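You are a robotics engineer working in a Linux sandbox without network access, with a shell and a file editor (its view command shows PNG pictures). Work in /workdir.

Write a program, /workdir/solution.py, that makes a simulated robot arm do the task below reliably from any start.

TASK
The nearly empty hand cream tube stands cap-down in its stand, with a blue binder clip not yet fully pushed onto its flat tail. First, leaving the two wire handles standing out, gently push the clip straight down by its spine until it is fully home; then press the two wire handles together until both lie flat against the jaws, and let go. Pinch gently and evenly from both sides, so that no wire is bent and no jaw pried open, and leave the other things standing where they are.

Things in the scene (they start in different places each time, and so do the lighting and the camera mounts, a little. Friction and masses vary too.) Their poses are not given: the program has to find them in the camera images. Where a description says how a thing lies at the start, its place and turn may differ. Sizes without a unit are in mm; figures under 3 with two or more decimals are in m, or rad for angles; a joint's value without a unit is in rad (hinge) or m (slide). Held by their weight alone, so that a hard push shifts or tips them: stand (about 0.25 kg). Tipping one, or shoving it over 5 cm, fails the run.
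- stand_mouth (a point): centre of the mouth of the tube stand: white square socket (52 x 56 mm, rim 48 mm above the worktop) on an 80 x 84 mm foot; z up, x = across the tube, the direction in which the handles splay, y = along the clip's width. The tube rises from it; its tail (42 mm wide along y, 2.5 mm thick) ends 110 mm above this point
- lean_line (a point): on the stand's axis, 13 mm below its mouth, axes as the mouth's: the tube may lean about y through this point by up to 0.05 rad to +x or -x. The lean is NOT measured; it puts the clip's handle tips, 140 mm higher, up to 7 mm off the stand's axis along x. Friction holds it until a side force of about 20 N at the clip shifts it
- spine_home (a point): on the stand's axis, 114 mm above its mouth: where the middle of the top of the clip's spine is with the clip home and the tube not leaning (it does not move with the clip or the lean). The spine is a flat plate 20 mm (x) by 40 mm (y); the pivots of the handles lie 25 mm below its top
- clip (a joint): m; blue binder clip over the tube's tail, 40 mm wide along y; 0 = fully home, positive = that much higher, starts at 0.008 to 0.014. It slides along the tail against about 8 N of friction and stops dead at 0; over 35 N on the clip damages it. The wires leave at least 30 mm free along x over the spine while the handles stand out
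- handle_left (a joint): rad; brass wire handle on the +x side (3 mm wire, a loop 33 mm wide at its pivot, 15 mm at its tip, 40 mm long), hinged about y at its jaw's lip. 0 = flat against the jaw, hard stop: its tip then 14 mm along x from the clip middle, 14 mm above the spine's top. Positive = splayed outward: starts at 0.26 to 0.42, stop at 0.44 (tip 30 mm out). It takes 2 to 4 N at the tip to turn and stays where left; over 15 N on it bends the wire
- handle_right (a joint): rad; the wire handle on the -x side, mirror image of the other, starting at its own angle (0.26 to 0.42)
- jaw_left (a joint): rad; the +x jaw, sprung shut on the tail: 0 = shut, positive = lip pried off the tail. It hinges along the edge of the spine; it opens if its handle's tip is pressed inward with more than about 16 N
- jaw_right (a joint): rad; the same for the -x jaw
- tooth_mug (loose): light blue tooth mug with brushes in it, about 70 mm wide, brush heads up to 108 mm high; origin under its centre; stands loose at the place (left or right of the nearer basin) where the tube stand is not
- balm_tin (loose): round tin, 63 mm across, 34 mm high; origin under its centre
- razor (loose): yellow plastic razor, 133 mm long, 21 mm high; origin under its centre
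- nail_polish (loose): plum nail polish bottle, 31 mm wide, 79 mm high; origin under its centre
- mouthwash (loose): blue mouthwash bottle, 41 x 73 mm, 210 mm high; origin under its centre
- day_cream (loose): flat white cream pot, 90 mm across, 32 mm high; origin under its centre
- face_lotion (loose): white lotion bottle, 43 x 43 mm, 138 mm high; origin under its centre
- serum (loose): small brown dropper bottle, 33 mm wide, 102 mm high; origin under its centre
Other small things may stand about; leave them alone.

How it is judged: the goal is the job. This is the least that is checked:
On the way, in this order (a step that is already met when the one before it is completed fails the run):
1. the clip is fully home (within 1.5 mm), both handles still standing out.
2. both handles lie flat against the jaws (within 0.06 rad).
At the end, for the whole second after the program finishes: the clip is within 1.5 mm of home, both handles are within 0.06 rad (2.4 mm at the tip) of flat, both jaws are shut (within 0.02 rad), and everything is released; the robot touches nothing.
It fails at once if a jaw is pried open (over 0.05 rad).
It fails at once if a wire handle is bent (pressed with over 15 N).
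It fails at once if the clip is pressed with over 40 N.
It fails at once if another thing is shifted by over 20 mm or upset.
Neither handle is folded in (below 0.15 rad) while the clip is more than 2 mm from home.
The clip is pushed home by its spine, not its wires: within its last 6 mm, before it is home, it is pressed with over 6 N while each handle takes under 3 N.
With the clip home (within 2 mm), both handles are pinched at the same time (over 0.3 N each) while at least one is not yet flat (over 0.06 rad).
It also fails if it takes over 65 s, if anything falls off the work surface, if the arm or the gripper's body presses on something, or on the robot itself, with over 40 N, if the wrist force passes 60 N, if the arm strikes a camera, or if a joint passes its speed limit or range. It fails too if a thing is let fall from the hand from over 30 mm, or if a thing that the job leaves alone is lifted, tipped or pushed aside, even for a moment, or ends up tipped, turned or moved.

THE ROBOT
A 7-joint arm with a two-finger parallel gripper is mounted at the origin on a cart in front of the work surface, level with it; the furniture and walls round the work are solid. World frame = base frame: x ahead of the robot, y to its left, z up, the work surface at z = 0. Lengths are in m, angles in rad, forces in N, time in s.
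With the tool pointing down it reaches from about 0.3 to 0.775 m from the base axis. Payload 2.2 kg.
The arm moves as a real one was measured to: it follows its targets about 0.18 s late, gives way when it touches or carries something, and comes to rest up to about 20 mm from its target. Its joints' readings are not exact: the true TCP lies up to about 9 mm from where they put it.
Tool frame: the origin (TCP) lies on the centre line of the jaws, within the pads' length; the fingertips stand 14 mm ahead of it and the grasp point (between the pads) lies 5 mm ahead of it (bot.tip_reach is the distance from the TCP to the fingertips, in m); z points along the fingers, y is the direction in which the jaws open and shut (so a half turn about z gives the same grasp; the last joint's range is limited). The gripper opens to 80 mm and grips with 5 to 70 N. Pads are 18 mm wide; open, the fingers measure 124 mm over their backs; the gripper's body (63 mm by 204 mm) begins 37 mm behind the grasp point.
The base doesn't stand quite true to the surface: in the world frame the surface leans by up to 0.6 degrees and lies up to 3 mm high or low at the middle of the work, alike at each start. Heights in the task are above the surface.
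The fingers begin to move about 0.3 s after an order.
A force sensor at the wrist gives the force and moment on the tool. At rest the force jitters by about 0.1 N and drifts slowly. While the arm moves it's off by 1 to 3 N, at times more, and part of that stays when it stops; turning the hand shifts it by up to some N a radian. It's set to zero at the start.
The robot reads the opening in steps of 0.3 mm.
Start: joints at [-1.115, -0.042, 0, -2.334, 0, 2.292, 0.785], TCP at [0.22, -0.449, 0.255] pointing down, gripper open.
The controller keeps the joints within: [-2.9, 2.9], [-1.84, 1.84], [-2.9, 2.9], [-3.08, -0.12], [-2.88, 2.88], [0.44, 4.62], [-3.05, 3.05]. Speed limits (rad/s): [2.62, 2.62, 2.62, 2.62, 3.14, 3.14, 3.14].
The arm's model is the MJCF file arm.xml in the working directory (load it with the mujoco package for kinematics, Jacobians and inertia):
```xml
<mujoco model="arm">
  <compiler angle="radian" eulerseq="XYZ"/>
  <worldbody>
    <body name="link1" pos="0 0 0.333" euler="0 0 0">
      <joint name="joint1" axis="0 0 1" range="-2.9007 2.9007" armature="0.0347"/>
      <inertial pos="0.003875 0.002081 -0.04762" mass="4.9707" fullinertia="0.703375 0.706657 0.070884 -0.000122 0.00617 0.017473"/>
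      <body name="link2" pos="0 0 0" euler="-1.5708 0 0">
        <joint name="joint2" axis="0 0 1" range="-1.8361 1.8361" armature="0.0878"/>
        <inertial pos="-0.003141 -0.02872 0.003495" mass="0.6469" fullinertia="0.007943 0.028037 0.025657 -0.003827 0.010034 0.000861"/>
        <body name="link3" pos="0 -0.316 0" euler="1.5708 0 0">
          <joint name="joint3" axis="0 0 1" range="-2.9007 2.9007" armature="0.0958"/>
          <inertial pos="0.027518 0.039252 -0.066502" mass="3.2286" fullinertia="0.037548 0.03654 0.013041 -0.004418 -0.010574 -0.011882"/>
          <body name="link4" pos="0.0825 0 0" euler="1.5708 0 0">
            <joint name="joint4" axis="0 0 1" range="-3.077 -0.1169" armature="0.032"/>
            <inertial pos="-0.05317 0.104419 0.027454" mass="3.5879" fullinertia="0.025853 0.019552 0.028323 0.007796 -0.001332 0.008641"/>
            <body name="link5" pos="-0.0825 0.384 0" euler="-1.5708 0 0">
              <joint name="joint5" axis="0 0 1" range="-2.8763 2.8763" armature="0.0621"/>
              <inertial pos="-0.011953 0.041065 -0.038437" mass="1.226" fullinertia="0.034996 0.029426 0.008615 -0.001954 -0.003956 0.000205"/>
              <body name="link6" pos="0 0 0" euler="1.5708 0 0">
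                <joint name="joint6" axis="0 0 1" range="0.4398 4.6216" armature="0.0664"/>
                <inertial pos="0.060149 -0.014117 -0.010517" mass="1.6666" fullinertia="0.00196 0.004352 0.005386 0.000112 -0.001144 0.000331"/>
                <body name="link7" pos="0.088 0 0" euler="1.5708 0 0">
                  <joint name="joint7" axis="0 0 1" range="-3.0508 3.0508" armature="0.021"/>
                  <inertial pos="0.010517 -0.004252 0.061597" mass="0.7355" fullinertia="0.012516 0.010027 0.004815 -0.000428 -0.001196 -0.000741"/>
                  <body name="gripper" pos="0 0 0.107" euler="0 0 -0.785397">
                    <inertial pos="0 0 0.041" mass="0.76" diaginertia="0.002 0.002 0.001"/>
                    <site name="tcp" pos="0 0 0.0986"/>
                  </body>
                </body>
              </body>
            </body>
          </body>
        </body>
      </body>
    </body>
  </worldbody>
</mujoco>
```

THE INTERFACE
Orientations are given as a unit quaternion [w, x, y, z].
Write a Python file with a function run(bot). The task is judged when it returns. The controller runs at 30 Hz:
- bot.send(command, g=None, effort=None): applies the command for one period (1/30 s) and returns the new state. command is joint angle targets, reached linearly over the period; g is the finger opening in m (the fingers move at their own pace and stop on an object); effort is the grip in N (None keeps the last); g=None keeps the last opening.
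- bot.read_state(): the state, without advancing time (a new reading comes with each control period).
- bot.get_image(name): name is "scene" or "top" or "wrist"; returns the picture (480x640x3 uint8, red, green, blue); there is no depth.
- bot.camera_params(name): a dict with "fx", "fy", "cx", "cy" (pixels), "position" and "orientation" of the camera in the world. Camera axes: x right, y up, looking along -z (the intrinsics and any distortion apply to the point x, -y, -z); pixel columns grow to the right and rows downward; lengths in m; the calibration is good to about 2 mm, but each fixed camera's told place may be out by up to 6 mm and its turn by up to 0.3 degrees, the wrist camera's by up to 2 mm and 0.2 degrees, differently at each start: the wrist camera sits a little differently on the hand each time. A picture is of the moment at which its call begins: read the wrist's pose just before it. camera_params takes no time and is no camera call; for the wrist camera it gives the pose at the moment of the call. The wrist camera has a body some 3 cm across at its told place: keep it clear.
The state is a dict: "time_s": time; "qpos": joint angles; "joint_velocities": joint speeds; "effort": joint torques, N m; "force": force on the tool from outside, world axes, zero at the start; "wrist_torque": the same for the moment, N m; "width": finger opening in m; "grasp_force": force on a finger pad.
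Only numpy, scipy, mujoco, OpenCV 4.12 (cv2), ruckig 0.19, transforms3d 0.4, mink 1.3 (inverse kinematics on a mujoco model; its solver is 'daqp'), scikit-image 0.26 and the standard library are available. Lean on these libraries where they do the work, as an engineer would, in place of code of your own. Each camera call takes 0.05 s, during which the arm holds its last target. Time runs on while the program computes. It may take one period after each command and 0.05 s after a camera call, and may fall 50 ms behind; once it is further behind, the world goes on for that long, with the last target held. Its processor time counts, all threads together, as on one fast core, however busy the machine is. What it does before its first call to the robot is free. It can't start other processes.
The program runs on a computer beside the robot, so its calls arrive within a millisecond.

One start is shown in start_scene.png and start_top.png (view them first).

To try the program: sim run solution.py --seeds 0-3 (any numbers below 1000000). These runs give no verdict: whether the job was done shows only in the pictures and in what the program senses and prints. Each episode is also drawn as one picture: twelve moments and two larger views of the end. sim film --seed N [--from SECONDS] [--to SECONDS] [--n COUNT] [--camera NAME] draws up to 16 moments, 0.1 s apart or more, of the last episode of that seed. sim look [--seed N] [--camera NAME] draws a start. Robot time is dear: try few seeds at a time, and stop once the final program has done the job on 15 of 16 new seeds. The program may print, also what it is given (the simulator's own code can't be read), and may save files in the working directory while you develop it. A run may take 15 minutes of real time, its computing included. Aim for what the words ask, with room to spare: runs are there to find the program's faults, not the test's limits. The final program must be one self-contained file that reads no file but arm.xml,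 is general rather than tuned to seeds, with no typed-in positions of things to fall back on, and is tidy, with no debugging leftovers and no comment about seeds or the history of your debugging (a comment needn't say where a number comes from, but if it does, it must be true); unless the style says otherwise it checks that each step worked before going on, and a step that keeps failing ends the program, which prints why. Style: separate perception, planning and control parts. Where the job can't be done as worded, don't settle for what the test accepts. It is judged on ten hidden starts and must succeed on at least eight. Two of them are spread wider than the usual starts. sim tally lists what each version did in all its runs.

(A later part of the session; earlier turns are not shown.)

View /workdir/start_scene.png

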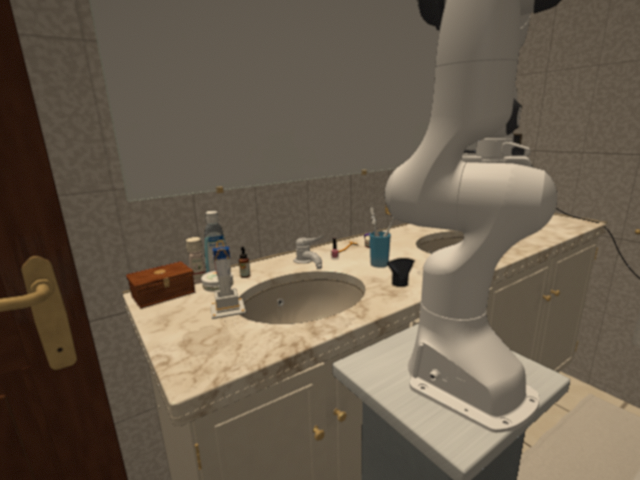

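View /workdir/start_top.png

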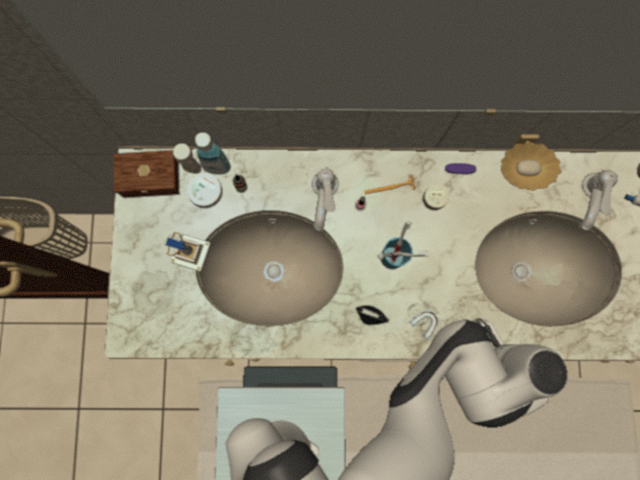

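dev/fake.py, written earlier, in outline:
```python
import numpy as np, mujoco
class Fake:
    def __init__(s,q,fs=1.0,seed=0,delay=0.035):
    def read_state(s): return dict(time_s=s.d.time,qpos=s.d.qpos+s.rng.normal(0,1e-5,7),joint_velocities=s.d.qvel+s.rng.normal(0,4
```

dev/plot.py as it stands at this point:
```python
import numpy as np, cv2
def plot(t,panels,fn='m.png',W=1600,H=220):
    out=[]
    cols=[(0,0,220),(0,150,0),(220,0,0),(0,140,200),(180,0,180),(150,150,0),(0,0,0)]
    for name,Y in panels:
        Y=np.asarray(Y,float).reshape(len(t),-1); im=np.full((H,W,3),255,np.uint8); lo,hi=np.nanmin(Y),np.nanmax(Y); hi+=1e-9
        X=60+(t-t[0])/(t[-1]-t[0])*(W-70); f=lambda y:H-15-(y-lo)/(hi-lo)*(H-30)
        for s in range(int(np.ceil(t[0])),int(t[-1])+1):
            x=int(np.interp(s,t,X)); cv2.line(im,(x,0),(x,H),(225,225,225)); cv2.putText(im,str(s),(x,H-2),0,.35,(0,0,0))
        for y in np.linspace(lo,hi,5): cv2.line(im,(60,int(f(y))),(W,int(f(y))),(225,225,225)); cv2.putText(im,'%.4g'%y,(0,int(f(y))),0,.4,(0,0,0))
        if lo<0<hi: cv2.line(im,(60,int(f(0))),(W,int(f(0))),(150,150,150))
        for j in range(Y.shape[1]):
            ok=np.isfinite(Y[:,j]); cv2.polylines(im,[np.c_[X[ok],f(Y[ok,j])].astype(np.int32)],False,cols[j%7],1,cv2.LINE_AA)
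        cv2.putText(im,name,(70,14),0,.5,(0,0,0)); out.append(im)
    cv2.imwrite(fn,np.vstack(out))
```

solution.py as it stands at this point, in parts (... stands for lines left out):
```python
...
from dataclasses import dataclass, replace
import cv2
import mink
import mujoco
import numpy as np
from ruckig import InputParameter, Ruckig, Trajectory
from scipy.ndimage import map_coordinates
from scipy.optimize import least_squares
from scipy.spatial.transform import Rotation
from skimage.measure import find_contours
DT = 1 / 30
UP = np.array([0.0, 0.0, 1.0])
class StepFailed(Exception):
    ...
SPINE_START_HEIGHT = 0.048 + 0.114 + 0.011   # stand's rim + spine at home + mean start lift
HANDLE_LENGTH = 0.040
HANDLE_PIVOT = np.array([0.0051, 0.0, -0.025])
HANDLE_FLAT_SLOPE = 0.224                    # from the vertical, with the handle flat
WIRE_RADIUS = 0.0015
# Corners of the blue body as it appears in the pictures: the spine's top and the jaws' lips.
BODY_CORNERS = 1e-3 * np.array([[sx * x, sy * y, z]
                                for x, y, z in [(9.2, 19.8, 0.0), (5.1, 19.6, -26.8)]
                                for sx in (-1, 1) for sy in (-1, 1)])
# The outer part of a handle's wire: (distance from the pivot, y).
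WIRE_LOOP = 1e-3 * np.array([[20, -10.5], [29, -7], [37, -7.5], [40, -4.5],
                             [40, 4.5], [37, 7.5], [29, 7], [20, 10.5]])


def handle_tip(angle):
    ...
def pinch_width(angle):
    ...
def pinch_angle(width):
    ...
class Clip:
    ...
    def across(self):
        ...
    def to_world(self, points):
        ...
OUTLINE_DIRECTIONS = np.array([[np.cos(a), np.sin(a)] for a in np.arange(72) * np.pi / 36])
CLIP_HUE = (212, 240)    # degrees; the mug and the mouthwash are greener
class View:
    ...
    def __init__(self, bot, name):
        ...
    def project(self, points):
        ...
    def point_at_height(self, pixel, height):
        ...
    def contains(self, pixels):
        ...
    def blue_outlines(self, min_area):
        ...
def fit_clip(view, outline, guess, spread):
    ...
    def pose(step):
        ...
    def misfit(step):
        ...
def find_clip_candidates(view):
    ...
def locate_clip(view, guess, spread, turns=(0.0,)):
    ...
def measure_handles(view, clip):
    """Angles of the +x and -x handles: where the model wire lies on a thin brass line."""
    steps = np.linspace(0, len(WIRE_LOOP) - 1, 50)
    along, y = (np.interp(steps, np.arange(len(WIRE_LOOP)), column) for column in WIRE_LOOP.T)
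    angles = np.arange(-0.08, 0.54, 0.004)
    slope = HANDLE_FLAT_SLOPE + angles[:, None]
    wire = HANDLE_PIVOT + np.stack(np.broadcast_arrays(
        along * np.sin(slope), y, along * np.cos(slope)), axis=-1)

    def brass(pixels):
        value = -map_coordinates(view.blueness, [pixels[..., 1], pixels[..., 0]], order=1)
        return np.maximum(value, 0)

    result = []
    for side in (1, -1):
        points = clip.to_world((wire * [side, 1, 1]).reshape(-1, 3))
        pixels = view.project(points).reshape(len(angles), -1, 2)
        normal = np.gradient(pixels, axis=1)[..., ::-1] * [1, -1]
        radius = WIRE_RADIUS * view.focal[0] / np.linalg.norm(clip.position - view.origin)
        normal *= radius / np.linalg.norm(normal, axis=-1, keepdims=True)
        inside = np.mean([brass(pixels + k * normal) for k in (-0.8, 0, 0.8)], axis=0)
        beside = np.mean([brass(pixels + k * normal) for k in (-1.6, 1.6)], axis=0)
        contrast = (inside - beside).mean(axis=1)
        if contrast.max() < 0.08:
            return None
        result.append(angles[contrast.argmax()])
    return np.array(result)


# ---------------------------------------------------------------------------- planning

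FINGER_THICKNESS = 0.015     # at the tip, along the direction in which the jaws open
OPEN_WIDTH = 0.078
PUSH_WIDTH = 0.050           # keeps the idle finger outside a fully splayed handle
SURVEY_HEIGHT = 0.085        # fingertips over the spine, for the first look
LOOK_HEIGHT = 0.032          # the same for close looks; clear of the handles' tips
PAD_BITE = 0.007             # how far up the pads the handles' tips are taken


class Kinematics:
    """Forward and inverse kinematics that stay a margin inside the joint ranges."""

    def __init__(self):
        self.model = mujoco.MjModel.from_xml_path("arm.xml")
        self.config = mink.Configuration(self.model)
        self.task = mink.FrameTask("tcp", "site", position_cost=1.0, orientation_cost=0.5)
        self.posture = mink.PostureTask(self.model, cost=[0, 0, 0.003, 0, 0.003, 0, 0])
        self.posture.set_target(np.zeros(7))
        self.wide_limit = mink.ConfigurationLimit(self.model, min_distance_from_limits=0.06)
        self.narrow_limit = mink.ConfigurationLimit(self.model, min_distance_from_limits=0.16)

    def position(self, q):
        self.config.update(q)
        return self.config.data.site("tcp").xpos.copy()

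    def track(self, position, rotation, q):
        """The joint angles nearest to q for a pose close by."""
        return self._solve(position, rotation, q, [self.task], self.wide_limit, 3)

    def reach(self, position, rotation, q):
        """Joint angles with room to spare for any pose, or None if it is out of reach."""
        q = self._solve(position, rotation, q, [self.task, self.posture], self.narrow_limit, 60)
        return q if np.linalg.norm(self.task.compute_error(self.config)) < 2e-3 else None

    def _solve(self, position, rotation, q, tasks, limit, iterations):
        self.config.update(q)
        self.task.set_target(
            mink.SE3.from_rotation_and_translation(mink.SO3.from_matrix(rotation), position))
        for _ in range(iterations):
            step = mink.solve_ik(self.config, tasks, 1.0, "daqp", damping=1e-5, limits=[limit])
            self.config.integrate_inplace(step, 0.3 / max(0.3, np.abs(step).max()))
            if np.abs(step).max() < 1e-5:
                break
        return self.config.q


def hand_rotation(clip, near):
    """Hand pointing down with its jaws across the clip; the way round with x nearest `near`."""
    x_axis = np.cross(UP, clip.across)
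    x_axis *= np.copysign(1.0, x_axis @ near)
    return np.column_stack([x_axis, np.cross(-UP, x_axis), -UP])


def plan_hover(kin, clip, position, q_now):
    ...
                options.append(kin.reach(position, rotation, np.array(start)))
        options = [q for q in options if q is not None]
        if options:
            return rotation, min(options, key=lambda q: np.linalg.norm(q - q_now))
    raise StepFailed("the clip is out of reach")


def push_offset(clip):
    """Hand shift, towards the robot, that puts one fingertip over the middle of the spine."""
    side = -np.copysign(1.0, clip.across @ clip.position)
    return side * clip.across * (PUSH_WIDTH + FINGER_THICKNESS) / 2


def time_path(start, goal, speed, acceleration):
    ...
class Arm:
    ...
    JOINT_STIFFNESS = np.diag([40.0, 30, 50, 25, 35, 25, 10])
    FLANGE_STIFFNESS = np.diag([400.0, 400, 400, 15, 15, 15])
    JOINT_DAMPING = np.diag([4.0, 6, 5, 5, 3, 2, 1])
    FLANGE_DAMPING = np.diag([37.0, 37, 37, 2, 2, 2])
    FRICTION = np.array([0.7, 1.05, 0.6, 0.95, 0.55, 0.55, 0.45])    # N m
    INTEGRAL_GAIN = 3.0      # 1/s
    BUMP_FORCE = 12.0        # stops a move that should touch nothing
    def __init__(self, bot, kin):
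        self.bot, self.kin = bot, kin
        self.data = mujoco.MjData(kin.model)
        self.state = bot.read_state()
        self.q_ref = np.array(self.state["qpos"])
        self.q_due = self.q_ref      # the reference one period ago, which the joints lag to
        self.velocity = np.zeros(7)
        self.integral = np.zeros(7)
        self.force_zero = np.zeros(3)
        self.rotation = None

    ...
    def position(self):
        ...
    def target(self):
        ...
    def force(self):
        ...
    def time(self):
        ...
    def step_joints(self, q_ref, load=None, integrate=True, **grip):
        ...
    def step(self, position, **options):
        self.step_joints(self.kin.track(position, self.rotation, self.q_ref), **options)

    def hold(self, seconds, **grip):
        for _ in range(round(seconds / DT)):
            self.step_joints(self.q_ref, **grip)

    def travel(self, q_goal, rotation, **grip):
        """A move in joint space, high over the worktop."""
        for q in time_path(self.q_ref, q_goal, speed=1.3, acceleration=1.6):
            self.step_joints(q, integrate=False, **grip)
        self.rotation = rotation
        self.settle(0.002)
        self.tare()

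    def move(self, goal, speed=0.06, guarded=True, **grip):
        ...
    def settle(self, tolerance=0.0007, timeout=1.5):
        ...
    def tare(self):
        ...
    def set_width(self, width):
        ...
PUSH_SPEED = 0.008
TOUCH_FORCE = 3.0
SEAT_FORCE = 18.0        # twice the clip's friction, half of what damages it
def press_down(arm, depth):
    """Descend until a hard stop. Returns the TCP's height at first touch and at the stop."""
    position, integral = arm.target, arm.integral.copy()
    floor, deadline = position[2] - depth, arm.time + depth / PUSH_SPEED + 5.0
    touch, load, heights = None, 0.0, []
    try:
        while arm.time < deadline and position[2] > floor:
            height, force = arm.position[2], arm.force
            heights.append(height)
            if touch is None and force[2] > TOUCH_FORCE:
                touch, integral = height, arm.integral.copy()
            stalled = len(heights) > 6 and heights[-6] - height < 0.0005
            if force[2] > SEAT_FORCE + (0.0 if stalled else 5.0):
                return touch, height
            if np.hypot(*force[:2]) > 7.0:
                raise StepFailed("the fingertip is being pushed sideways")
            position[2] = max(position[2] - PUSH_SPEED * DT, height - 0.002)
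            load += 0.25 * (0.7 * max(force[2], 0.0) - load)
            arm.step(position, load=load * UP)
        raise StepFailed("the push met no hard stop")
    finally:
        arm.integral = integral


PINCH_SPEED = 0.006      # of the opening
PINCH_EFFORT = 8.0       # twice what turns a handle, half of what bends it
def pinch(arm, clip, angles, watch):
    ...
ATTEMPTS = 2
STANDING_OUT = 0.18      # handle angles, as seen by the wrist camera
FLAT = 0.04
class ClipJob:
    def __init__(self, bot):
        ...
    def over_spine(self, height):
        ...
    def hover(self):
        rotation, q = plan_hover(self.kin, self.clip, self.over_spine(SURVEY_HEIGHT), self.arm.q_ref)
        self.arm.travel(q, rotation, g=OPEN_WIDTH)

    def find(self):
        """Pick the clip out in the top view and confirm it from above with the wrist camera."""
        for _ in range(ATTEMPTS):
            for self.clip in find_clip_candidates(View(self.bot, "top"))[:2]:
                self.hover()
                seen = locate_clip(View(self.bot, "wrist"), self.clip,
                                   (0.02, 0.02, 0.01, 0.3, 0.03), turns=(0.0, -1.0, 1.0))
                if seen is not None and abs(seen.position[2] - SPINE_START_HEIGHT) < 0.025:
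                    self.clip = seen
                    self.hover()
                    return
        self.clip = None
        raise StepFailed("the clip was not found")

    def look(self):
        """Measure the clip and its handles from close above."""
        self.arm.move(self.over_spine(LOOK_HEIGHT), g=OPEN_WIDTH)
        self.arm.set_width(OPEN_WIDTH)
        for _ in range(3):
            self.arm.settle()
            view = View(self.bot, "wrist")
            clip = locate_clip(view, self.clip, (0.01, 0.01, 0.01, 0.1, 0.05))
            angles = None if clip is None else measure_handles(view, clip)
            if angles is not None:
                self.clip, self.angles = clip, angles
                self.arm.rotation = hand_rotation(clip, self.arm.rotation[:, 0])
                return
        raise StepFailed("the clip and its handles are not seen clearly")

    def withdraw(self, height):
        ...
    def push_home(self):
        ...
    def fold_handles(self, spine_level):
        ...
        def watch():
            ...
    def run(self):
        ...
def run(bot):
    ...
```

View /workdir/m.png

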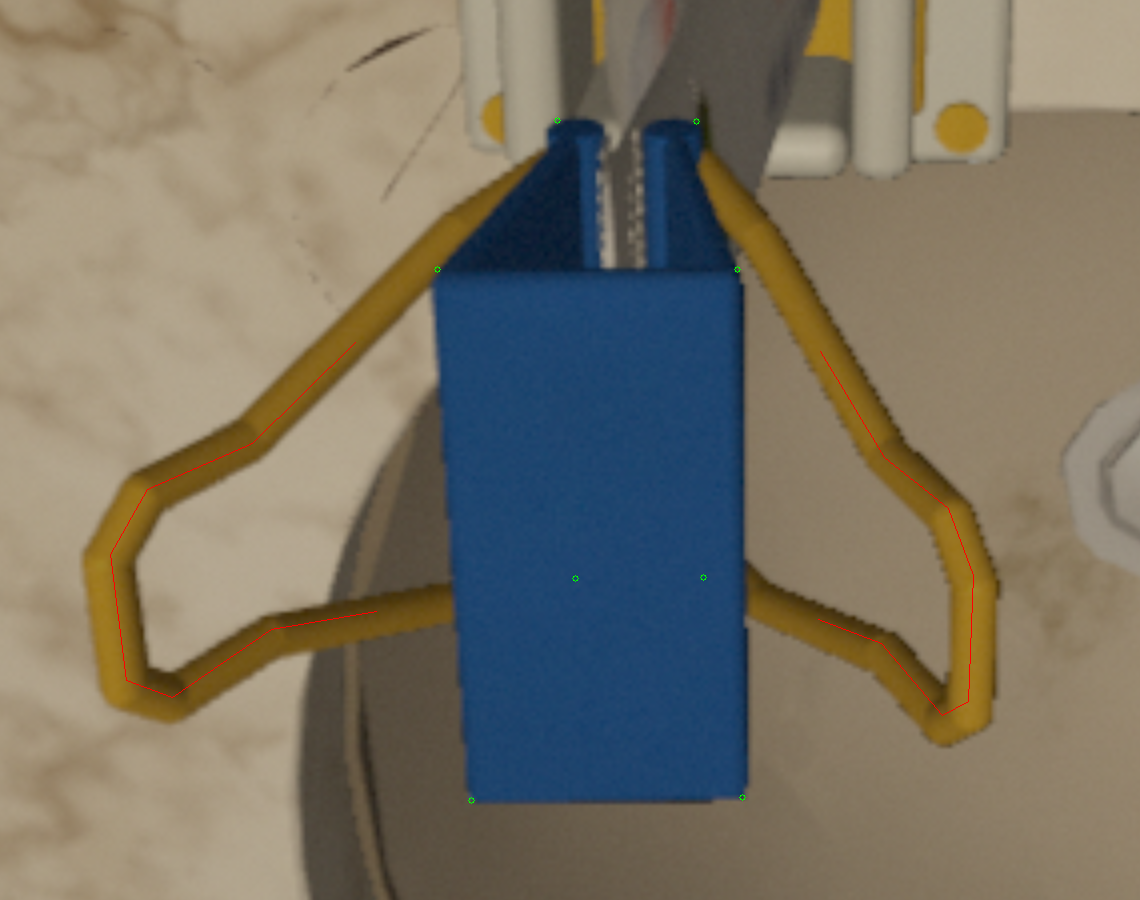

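```bash
cd /workdir; python - <<'E'
s=open('solution.py').read()
def rep(a,b):
    global s
    assert s.count(a)==1,(a,s.count(a)); s=s.replace(a,b)
rep('(9.2, 19.8, 0.0)','(9.4, 19.8, 0.0)')
rep('min_distance_from_limits=0.06','min_distance_from_limits=0.05'); rep('min_distance_from_limits=0.16','min_distance_from_limits=0.13')
rep('def track(self, position, rotation, q)','def track(self, position, yaw, q)'); rep('return self._solve(position, rotation, q, [self.task], ','return self._solve(position, yaw, q, [self.task], ')
rep('def reach(self, position, rotation, q)','def reach(self, position, yaw, q)'); rep('q = self._solve(position, rotation, q,','q = self._solve(position, yaw, q,')
rep('def _solve(self, position, rotation, q,','def _solve(self, position, yaw, q,')
rep('''        self.task.set_target(
            mink.SE3.from_rotation_and_translation(mink.SO3.from_matrix(rotation), position))
''','''        pointing_down = mink.SO3.from_rpy_radians(np.pi, 0.0, yaw)
        self.task.set_target(mink.SE3.from_rotation_and_translation(pointing_down, position))
''')
rep('"""Forward and inverse kinematics that stay a margin inside the joint ranges."""','"""Kinematics of the hand pointing down; its yaw is the heading of its x axis."""')
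a=s.index('def hand_rotation'); b=s.index('def push_offset')
s=s[:a]+'''def hand_yaw(clip, near):
    """Of the two yaws that put the jaws across the clip, the one nearest to `near`."""
    return near + (clip.yaw - near) % np.pi - np.pi / 2


def plan_hover(kin, clip, position, q_now):
    """Hand yaw and joint angles over the clip.

    The camera juts out along the hand's x axis. If the joints allow, it is put on the side
    facing the middle of the work, away from whatever stands beyond the worktop's end.
    """
    inward = -np.copysign(np.pi / 2, position[1])
    azimuth = np.arctan2(position[1], position[0])
    for near in (inward, -inward):
        yaw = hand_yaw(clip, near)
        last_joints = np.pi / 4 + azimuth - yaw + np.array([-2 * np.pi, 0.0, 2 * np.pi])
        starts = [np.array([azimuth, 0.1, 0, -2.2, 0, 2.3, np.clip(angle, -2.9, 2.9)])
                  for angle in last_joints if abs(angle) < 3.3]
        options = [kin.reach(position, yaw, start) for start in starts]
        options = [q for q in options if q is not None and abs(q[2]) < MAX_SWIVEL]
        if options:
            return yaw, min(options, key=lambda q: np.linalg.norm(q - q_now))
    raise StepFailed("the clip is out of reach")


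'''+s[b:]
rep("PAD_BITE = 0.007  ","MAX_SWIVEL = 1.2             # of the upper arm, which makes up for the last joint's range\nPAD_BITE = 0.007  ")
rep('        self.rotation = None\n','        self.yaw = self.yaw_goal = None\n')
rep('''        self.step_joints(self.kin.track(position, self.rotation, self.q_ref), **options)
''','''        """One period towards a TCP position close by, easing the hand round to yaw_goal."""
        self.yaw += np.clip(self.yaw_goal - self.yaw, -0.2 * DT, 0.2 * DT)
        self.step_joints(self.kin.track(position, self.yaw, self.q_ref), **options)
''')
rep('def travel(self, q_goal, rotation,','def travel(self, q_goal, yaw,'); rep('        self.rotation = rotation\n','        self.yaw = self.yaw_goal = yaw\n')
rep('''        rotation, q = plan_hover(''','''        yaw, q = plan_hover('''); rep('self.arm.travel(q, rotation,','self.arm.travel(q, yaw,')
rep('''                    self.clip = seen
                    self.hover()
''','''                    self.clip = seen
                    self.arm.yaw_goal = hand_yaw(seen, self.arm.yaw)
                    if abs(self.arm.yaw_goal - self.arm.yaw) > 0.12:
                        self.hover()
''')
rep('self.arm.rotation = hand_rotation(clip, self.arm.rotation[:, 0])','self.arm.yaw_goal = hand_yaw(clip, self.arm.yaw)')
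open('solution.py','w').write(s)
E
cat > dev/t3.py <<'E'
import sys; sys.path.insert(0,'/workdir')
import solution as S, numpy as np
from fake import Fake; from plot import plot
K=S.Kinematics(); q0=np.array([-1.115,-.042,0,-2.334,0,2.292,.785]); rng=np.random.default_rng(0)
res=[]
for i in range(300):
    p=np.array([rng.uniform(.32,.63),rng.choice([-1,1])*rng.uniform(.22,.43),.173]); c=S.Clip(p,rng.uniform(-1.2,1.2))
    try: yaw,q=S.plan_hover(K,c,p+[0,0,.0986],q0)
    except S.StepFailed: print('fail',p); continue
    P=np.array([K.position(x) for x in S.time_path(q0,q,1.3,1.6)])
    qq=q; y2=yaw+rng.choice([-.1,.1])
    for z in np.linspace(.0986,0,30): qq=K.track(p+[0,0,z]+S.push_offset(c)*(1-z/.0986),yaw+(y2-yaw)*(1-z/.0986),qq)
    res.append((P[:,2].min(),P[:,0].max(),(P[:,1]-p[1]).max() if p[1]>0 else 0,len(P)/30,np.sin(yaw)*p[1]>0,abs(q[2]),np.linalg.norm(K.task.compute_error(K.config)),abs(qq-q).max()))
res=np.array(res); print(res.min(0).round(4),res.max(0).round(4),res.mean(0).round(3))
P=[]
for p,ya,fr in [((.51,.26,.173),-.6,8),((.37,-.36,.173),.3,11),((.49,.397,.173),-.2,6),((.58,-.39,.173),.1,8)]:
    c=S.Clip(np.array(p),ya); yaw,q=S.plan_hover(K,c,c.position+[0,0,.0986],q0); b=Fake(q0); arm=S.Arm(b,K); arm.travel(q,yaw)
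    st=[.173+.0136]
    def ext(x,v):
        f=max(0,2e4*(st[0]-x[2]))
        if f>fr and st[0]>.162+.0136: st[0]=max(x[2]+fr/2e4,.162+.0136); f=fr
        return np.array([0,0,max(0,f-30*v[2]) if f>0 else 0])
    b.ext=ext; t0=len(b.log)
    g=c.position+[0,0,.0136]+S.push_offset(c); arm.move(g+[0,0,.027]); arm.settle(.0015); t0=len(b.log); arm.move(g+[0,0,.008],speed=.03); arm.settle(.001); arm.tare(); print(S.press_down(arm,.035)); arm.move(g+[0,0,.02],guarded=False); arm.settle()
    L=b.log[t0:t0+200]; L+= [L[-1]]*(200-len(L)); P.append(('xy',[(l[1]-g)[:2]*1e3 for l in L])); P.append(('z,F',[((l[1]-g)[2]*1e3,l[2][2]) for l in L]))
plot(np.arange(200)/30,P,H=170)
E
python dev/t3.py
```

View /workdir/m.png

```text
[ 2.135e-01  3.219e-01 -2.000e-04  1.800e+00  0.000e+00  0.000e+00
  0.000e+00  1.884e-01] [2.5500e-01 7.0010e-01 4.0000e-04 3.9333e+00 1.0000e+00 1.1731e+00
 0.0000e+00 1.0823e+00] [0.254 0.524 0.    2.879 0.02  0.062 0.    0.256]
(np.float64(0.18644710408623538), np.float64(0.17468818239673828))
(np.float64(0.1864424032256944), np.float64(0.17467498281408023))
(np.float64(0.18644756349975133), np.float64(0.17469503491816815))
(np.float64(0.18645539466602595), np.float64(0.17468713004388664))
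```

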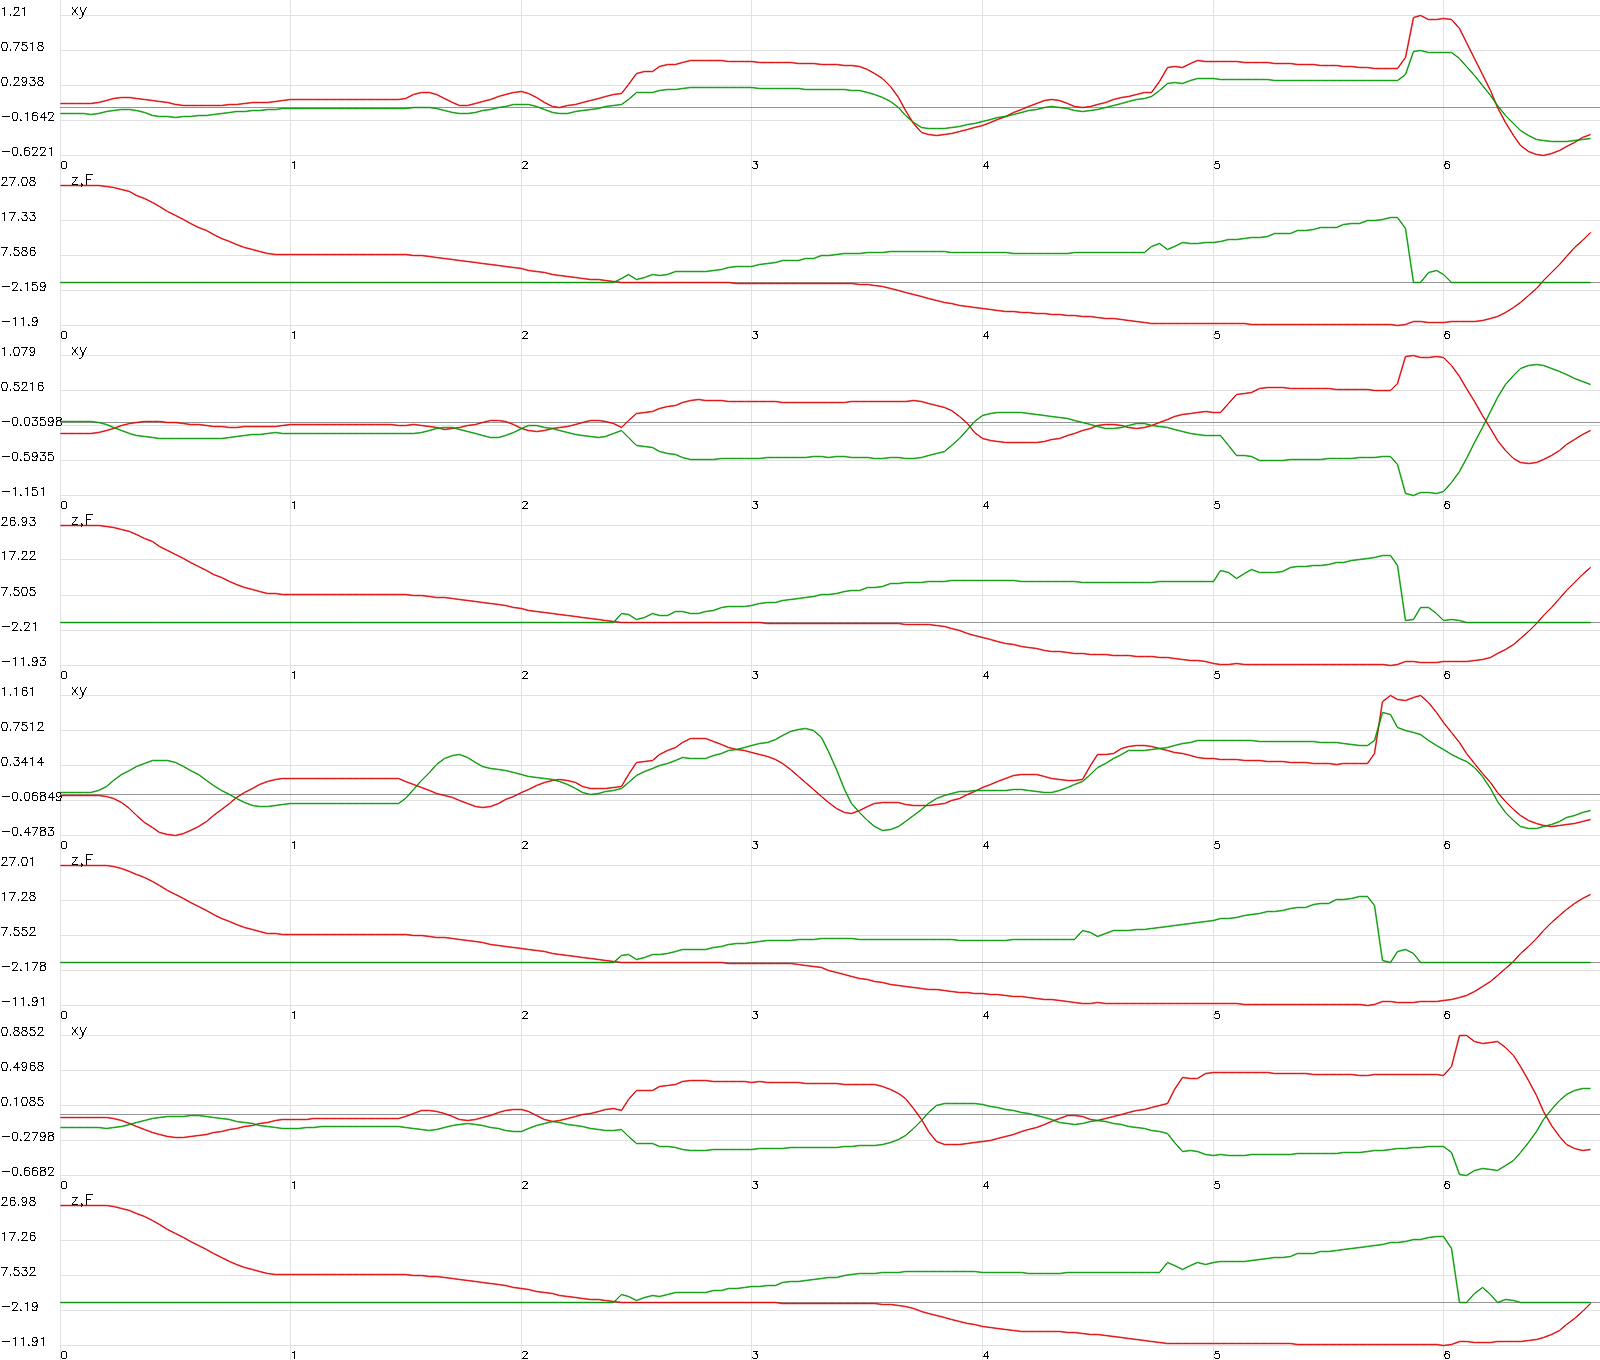

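```bash
cd /workdir; python - <<'E'
s=open('solution.py').read()
def rep(a,b):
    global s
    assert s.count(a)==1,(a,s.count(a)); s=s.replace(a,b)
a=s.index('def plan_hover'); b=s.index('def push_offset')
s=s[:a]+'''def plan_hover(kin, clip, position, q_now):
    """Hand yaw and joint angles over the clip.

    The hand can go either way round. Prefer the way that keeps the camera, which juts out
    along its x axis, within the side limit, and that needs least swivel of the upper arm
    to make up for the last joint's range.
    """
    azimuth = np.arctan2(position[1], position[0])
    options = []
    for half_turns in range(-2, 3):
        yaw = hand_yaw(clip, azimuth) + half_turns * np.pi
        last_joint = np.pi / 4 + azimuth - yaw
        if abs(last_joint) > 3.3:
            continue
        start = np.array([azimuth, 0.1, 0, -2.2, 0, 2.3, np.clip(last_joint, -2.9, 2.9)])
        q = kin.reach(position, yaw, start)
        if q is not None:
            overhang = max(0.0, position[1] + CAMERA_REACH * np.sin(yaw) - SIDE_LIMIT)
            options.append((40 * overhang + abs(q[2]) + 0.05 * np.abs(q - q_now).max(), yaw, q))
    if not options:
        raise StepFailed("the clip is out of reach")
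    return min(options, key=lambda option: option[0])[1:]


def plan_travel(kin, q_start, q_goal):
    """A move in joint space, corrected so that the TCP keeps to a level arc round the base."""
    ends = [kin.position(q) for q in (q_start, q_goal)]
    polar = np.array([[np.hypot(x, y), np.arctan2(y, x), z] for x, y, z in ends])
    for q in time_path(q_start, q_goal, speed=1.3, acceleration=1.6):
        done = np.linalg.norm(q - q_start) / (np.linalg.norm(q_goal - q_start) + 1e-9)
        radius, azimuth, z = polar[0] + done * (polar[1] - polar[0])
        position = np.array([radius * np.cos(azimuth), radius * np.sin(azimuth), z])
        yield kin.track(position, kin.yaw(q), q)


'''+s[b:]
rep("MAX_SWIVEL = 1.2             # of the upper arm, which makes up for the last joint's range\n","")
rep("are taken\n","are taken\nCAMERA_REACH = 0.095         # of the wrist camera's body from the hand's axis\nSIDE_LIMIT = 0.46            # y of the worktop's left end; a door stands just beyond it\n")
rep('''    def track(self''','''    def yaw(self, q):
        self.config.update(q)
        axes = self.config.data.site("tcp").xmat.reshape(3, 3)
        return np.arctan2(axes[1, 0], axes[0, 0])

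    def track(self''')
rep('''        """A move in joint space, high over the worktop."""
        for q in time_path(self.q_ref, q_goal, speed=1.3, acceleration=1.6):''','''        """A long move, high over the worktop."""
        for q in plan_travel(self.kin, self.q_ref, q_goal):''')
rep('''    finally:
        arm.integral = integral
''','''    finally:
        wound = arm.integral
        for left in np.linspace(1.0, 0.0, 15):    # ease the force off
            arm.integral = integral + left * (wound - integral)
            position[2] = min(position[2] + 0.0002, arm.position[2])
            arm.step(position, load=left * load * UP, integrate=False)
''')
open('solution.py','w').write(s)
E
sed -i 's/S.time_path(q0,q,1.3,1.6)/S.plan_travel(K,q0,q)/' dev/t3.py; python dev/t3.py
cat > dev/w.py <<'E'
import sys,pickle,os,time; sys.path.insert(0,'/workdir')
import numpy as np, cv2
import solution as S
def run(bot):
    L=[];W=[];I=[]; job=S.ClipJob(bot); arm=job.arm; ph=['']
    sj=arm.step_joints
    def step(q,**k):
        sj(q,**k); L.append(dict(s=arm.state,p=arm.position,r=job.kin.position(arm.q_due),f=arm.force,g=k.get('g',np.nan),ph=ph[0]))
    arm.step_joints=step
    gi=bot.get_image
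    class B:
        tip_reach=bot.tip_reach
        def camera_params(s,n): return bot.camera_params(n)
        def get_image(s,n):
            c=bot.camera_params(n); im=gi(n); I.append((arm.time,n,c,im,ph[0],arm.state)); return im
    job.bot=B()
    for n in ['press_down','pinch']:
        def wrap(f,n=n):
            def g(*a,**k):
                ph[0]=n
                try: return f(*a,**k)
                finally: ph[0]=''
            return g
        o=getattr(S,'_o'+n,None) or getattr(S,n); setattr(S,'_o'+n,o); setattr(S,n,wrap(o))
    lc=getattr(S,'_lc',None) or S.locate_clip; S._lc=lc
    def loc(*a,**k):
        c=lc(*a,**k); W.append((arm.time,ph[0],None if c is None else (c.position.copy(),c.yaw,c.lean))); return c
    S.locate_clip=loc
    try: job.run()
    finally:
        os.makedirs('/workdir/dev/log',exist_ok=True); n=len(os.listdir('/workdir/dev/log'))
        pickle.dump((L,W,I),open(f'/workdir/dev/log/{n}.pkl','wb')); print('log',n)
E
cat > dev/v.py <<'E'
import sys,pickle,numpy as np,cv2; from plot import plot
L,W,I=pickle.load(open(f'dev/log/{sys.argv[1]}.pkl','rb')); t0=float(sys.argv[2]) if len(sys.argv)>2 else 4
for w in W:
    if w[1]=='' : print(round(w[0],1),w[2] and ((w[2][0]*1e3).round(1),round(w[2][1],3),round(w[2][2],3)))
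L=[l for l in L if l['s']['time_s']>t0]; t=np.array([l['s']['time_s'] for l in L]); c=[w for w in W if w[2]][1][2]; ex=np.array([np.cos(c[1]),np.sin(c[1]),0]); R=np.c_[ex,np.cross([0,0,1],ex),[0,0,1]]
p=np.array([l['p'] for l in L]); r=np.array([l['r'] for l in L]); D=np.full((len(t),3),np.nan); ww=[w for w in W if w[1]=='pinch' and w[2]]
print('lost',sum(w[2] is None for w in W))
for w in ww: D[np.argmin(abs(t-w[0]))]=(w[2][0]-ww[0][2][0])@R*1e3
if not ww: D[:]=0
plot(t,[('pos',((p-c[0])@R*1e3).clip(-35,35)),('err',((p-r)@R*1e3).clip(-4,4)),('F',np.array([l['f'] for l in L])@R),('Fxy',(np.array([l['f'] for l in L])@R)[:,:2]),('w',[(l['s']['width']*1e3,l['g']*1e3) for l in L]),('gf',[l['s']['grasp_force'] for l in L]),('drift',D)],H=190)
E
sim run dev/w.py --seeds 0; python dev/v.py 0
```

View /workdir/m.png

```text
[ 0.255   0.3219 -0.      1.2     0.      0.      0.      0.1938] [2.5500e-01 6.8230e-01 3.0000e-04 3.9333e+00 1.0000e+00 1.4000e+00
 0.0000e+00 3.2710e-01] [0.255 0.523 0.    2.167 0.677 0.019 0.    0.254]
(np.float64(0.1864269135791189), np.float64(0.17470030885424254))
(np.float64(0.18644793879966493), np.float64(0.174686141577727))
(np.float64(0.18645394784097252), np.float64(0.17471128091853172))
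(np.float64(0.18643651839058412), np.float64(0.17466406418127978))
seed 0: ran (32.32 s, 0.07 s of it while the program computed)
  peaks (forces smoothed over 0.04 s; joint_speed as a share of its limit): {'wrist_N': 19.5, 'joint_speed': 0.5}
  printed:
    push: fingertip travel 13.6 mm, clip seen 13.0 mm lower, handles at [0.25 0.4 ] rad
    pinch: stalled at 30.0 mm, handles at [-0.    0.01] rad
    done: the clip is home and both handles are flat
    log 0
seed 0 drawn, picture: /workdir/pics/film_3_0.png
1 run
3.3 (array([514.2, 259.9, 176.2]), np.float64(-0.611), np.float64(0.04))
6.0 (array([513.7, 259.6, 176.9]), np.float64(-0.611), np.float64(0.051))
17.2 (array([513.3, 260. , 164. ]), np.float64(-0.612), np.float64(0.053))
29.0 (array([512.6, 260.1, 164. ]), np.float64(-0.611), np.float64(0.05))
lost 0
```

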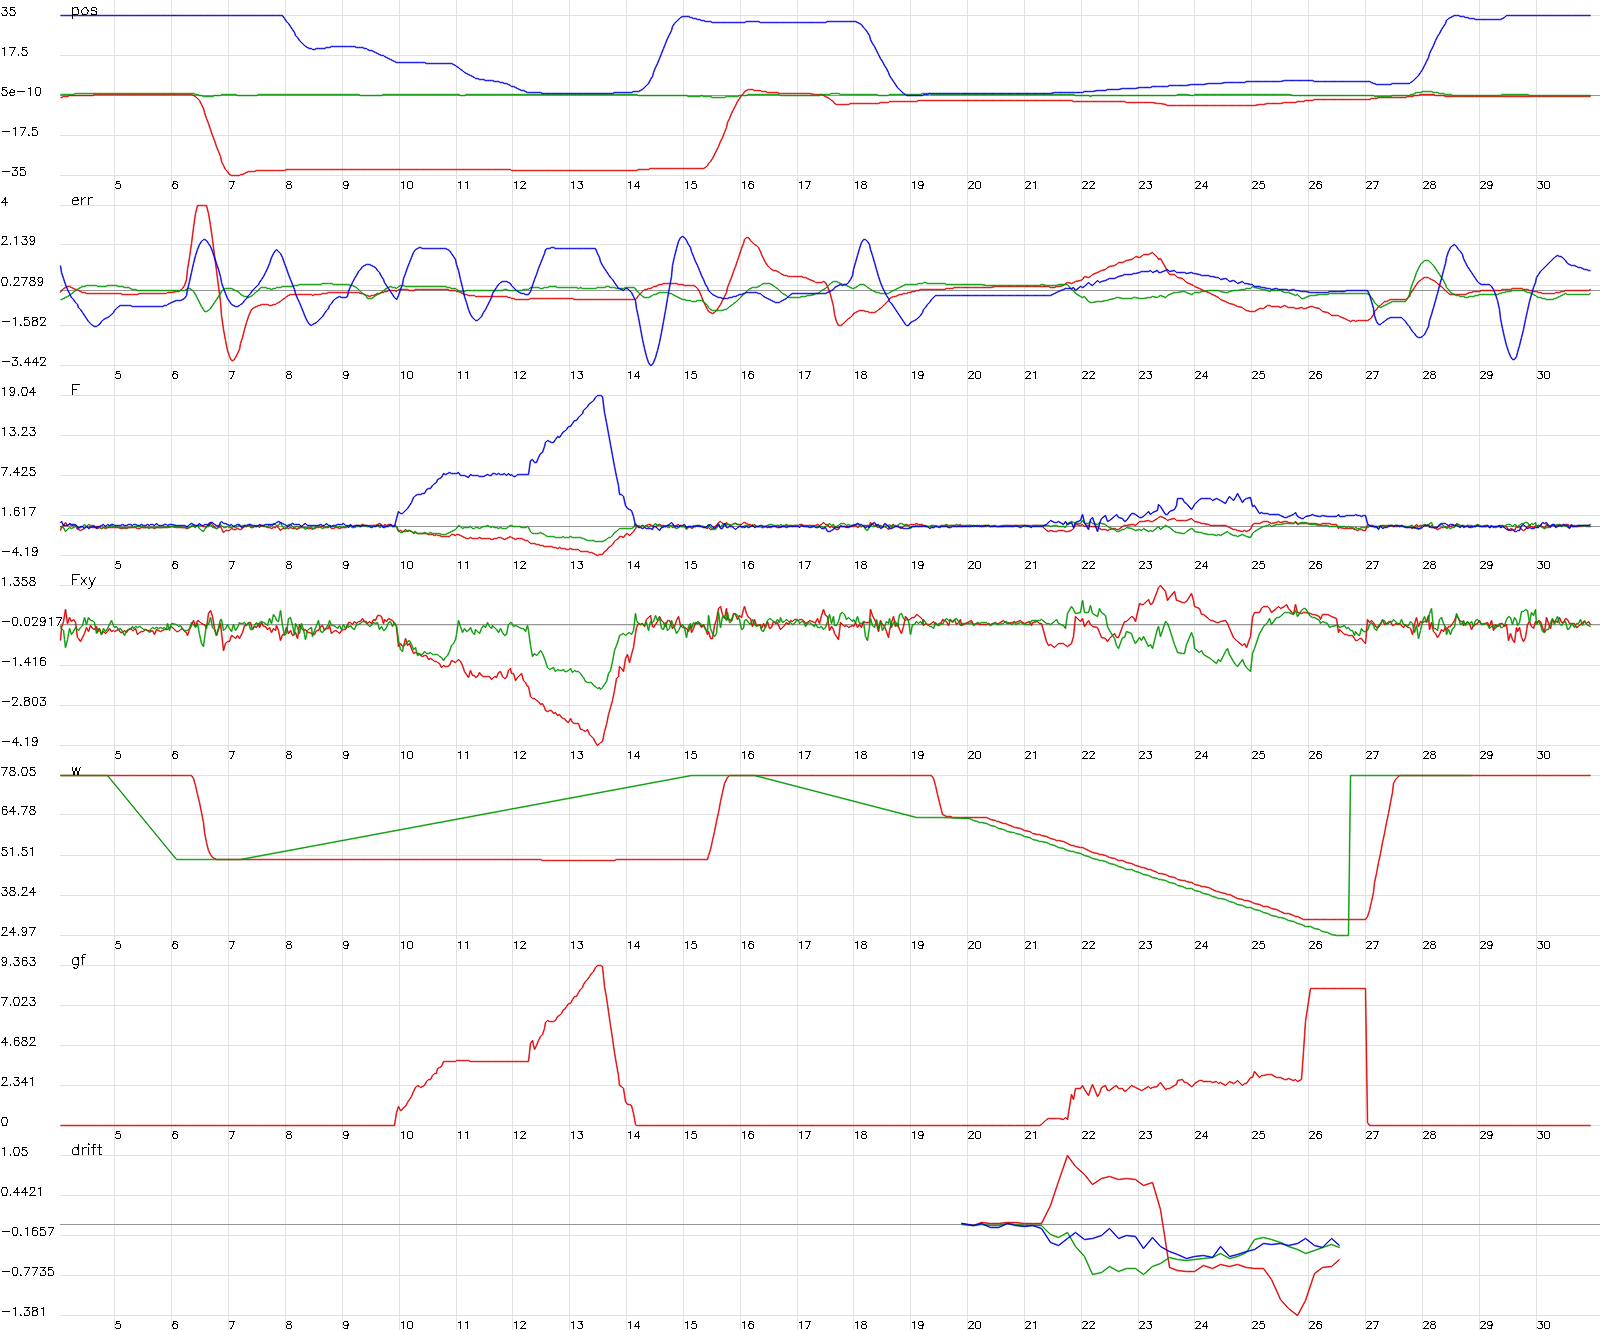

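```bash
cd /workdir; sim film --seed 0 --from 9 --to 29 --n 12 --camera wrist
```

View /workdir/pics/film_3_0.png

```text
picture: /workdir/pics/part_0_0.png
```

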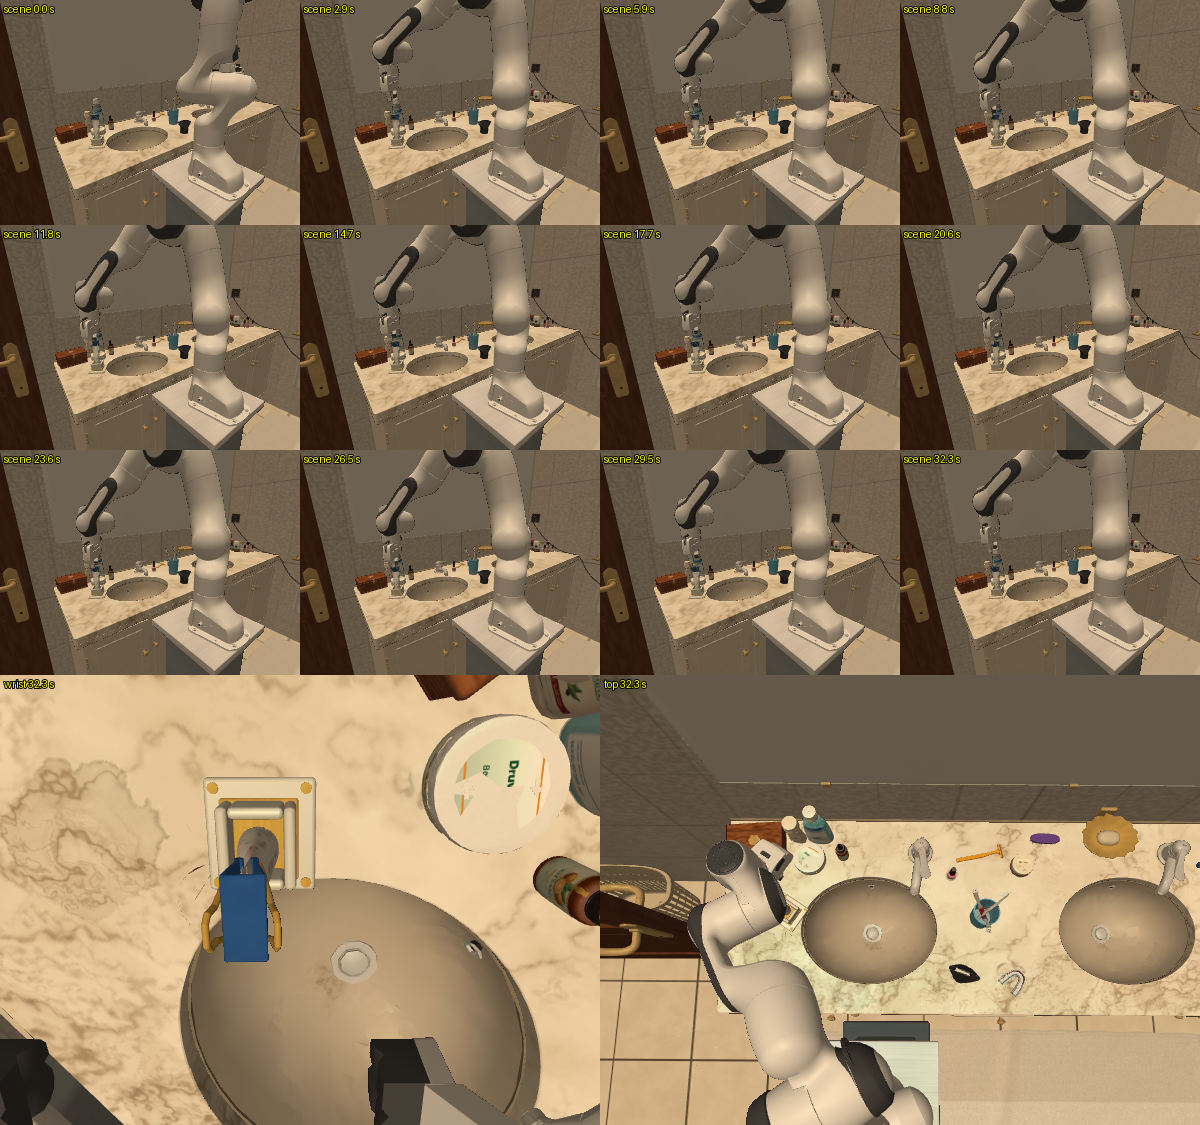

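View /workdir/pics/part_0_0.png

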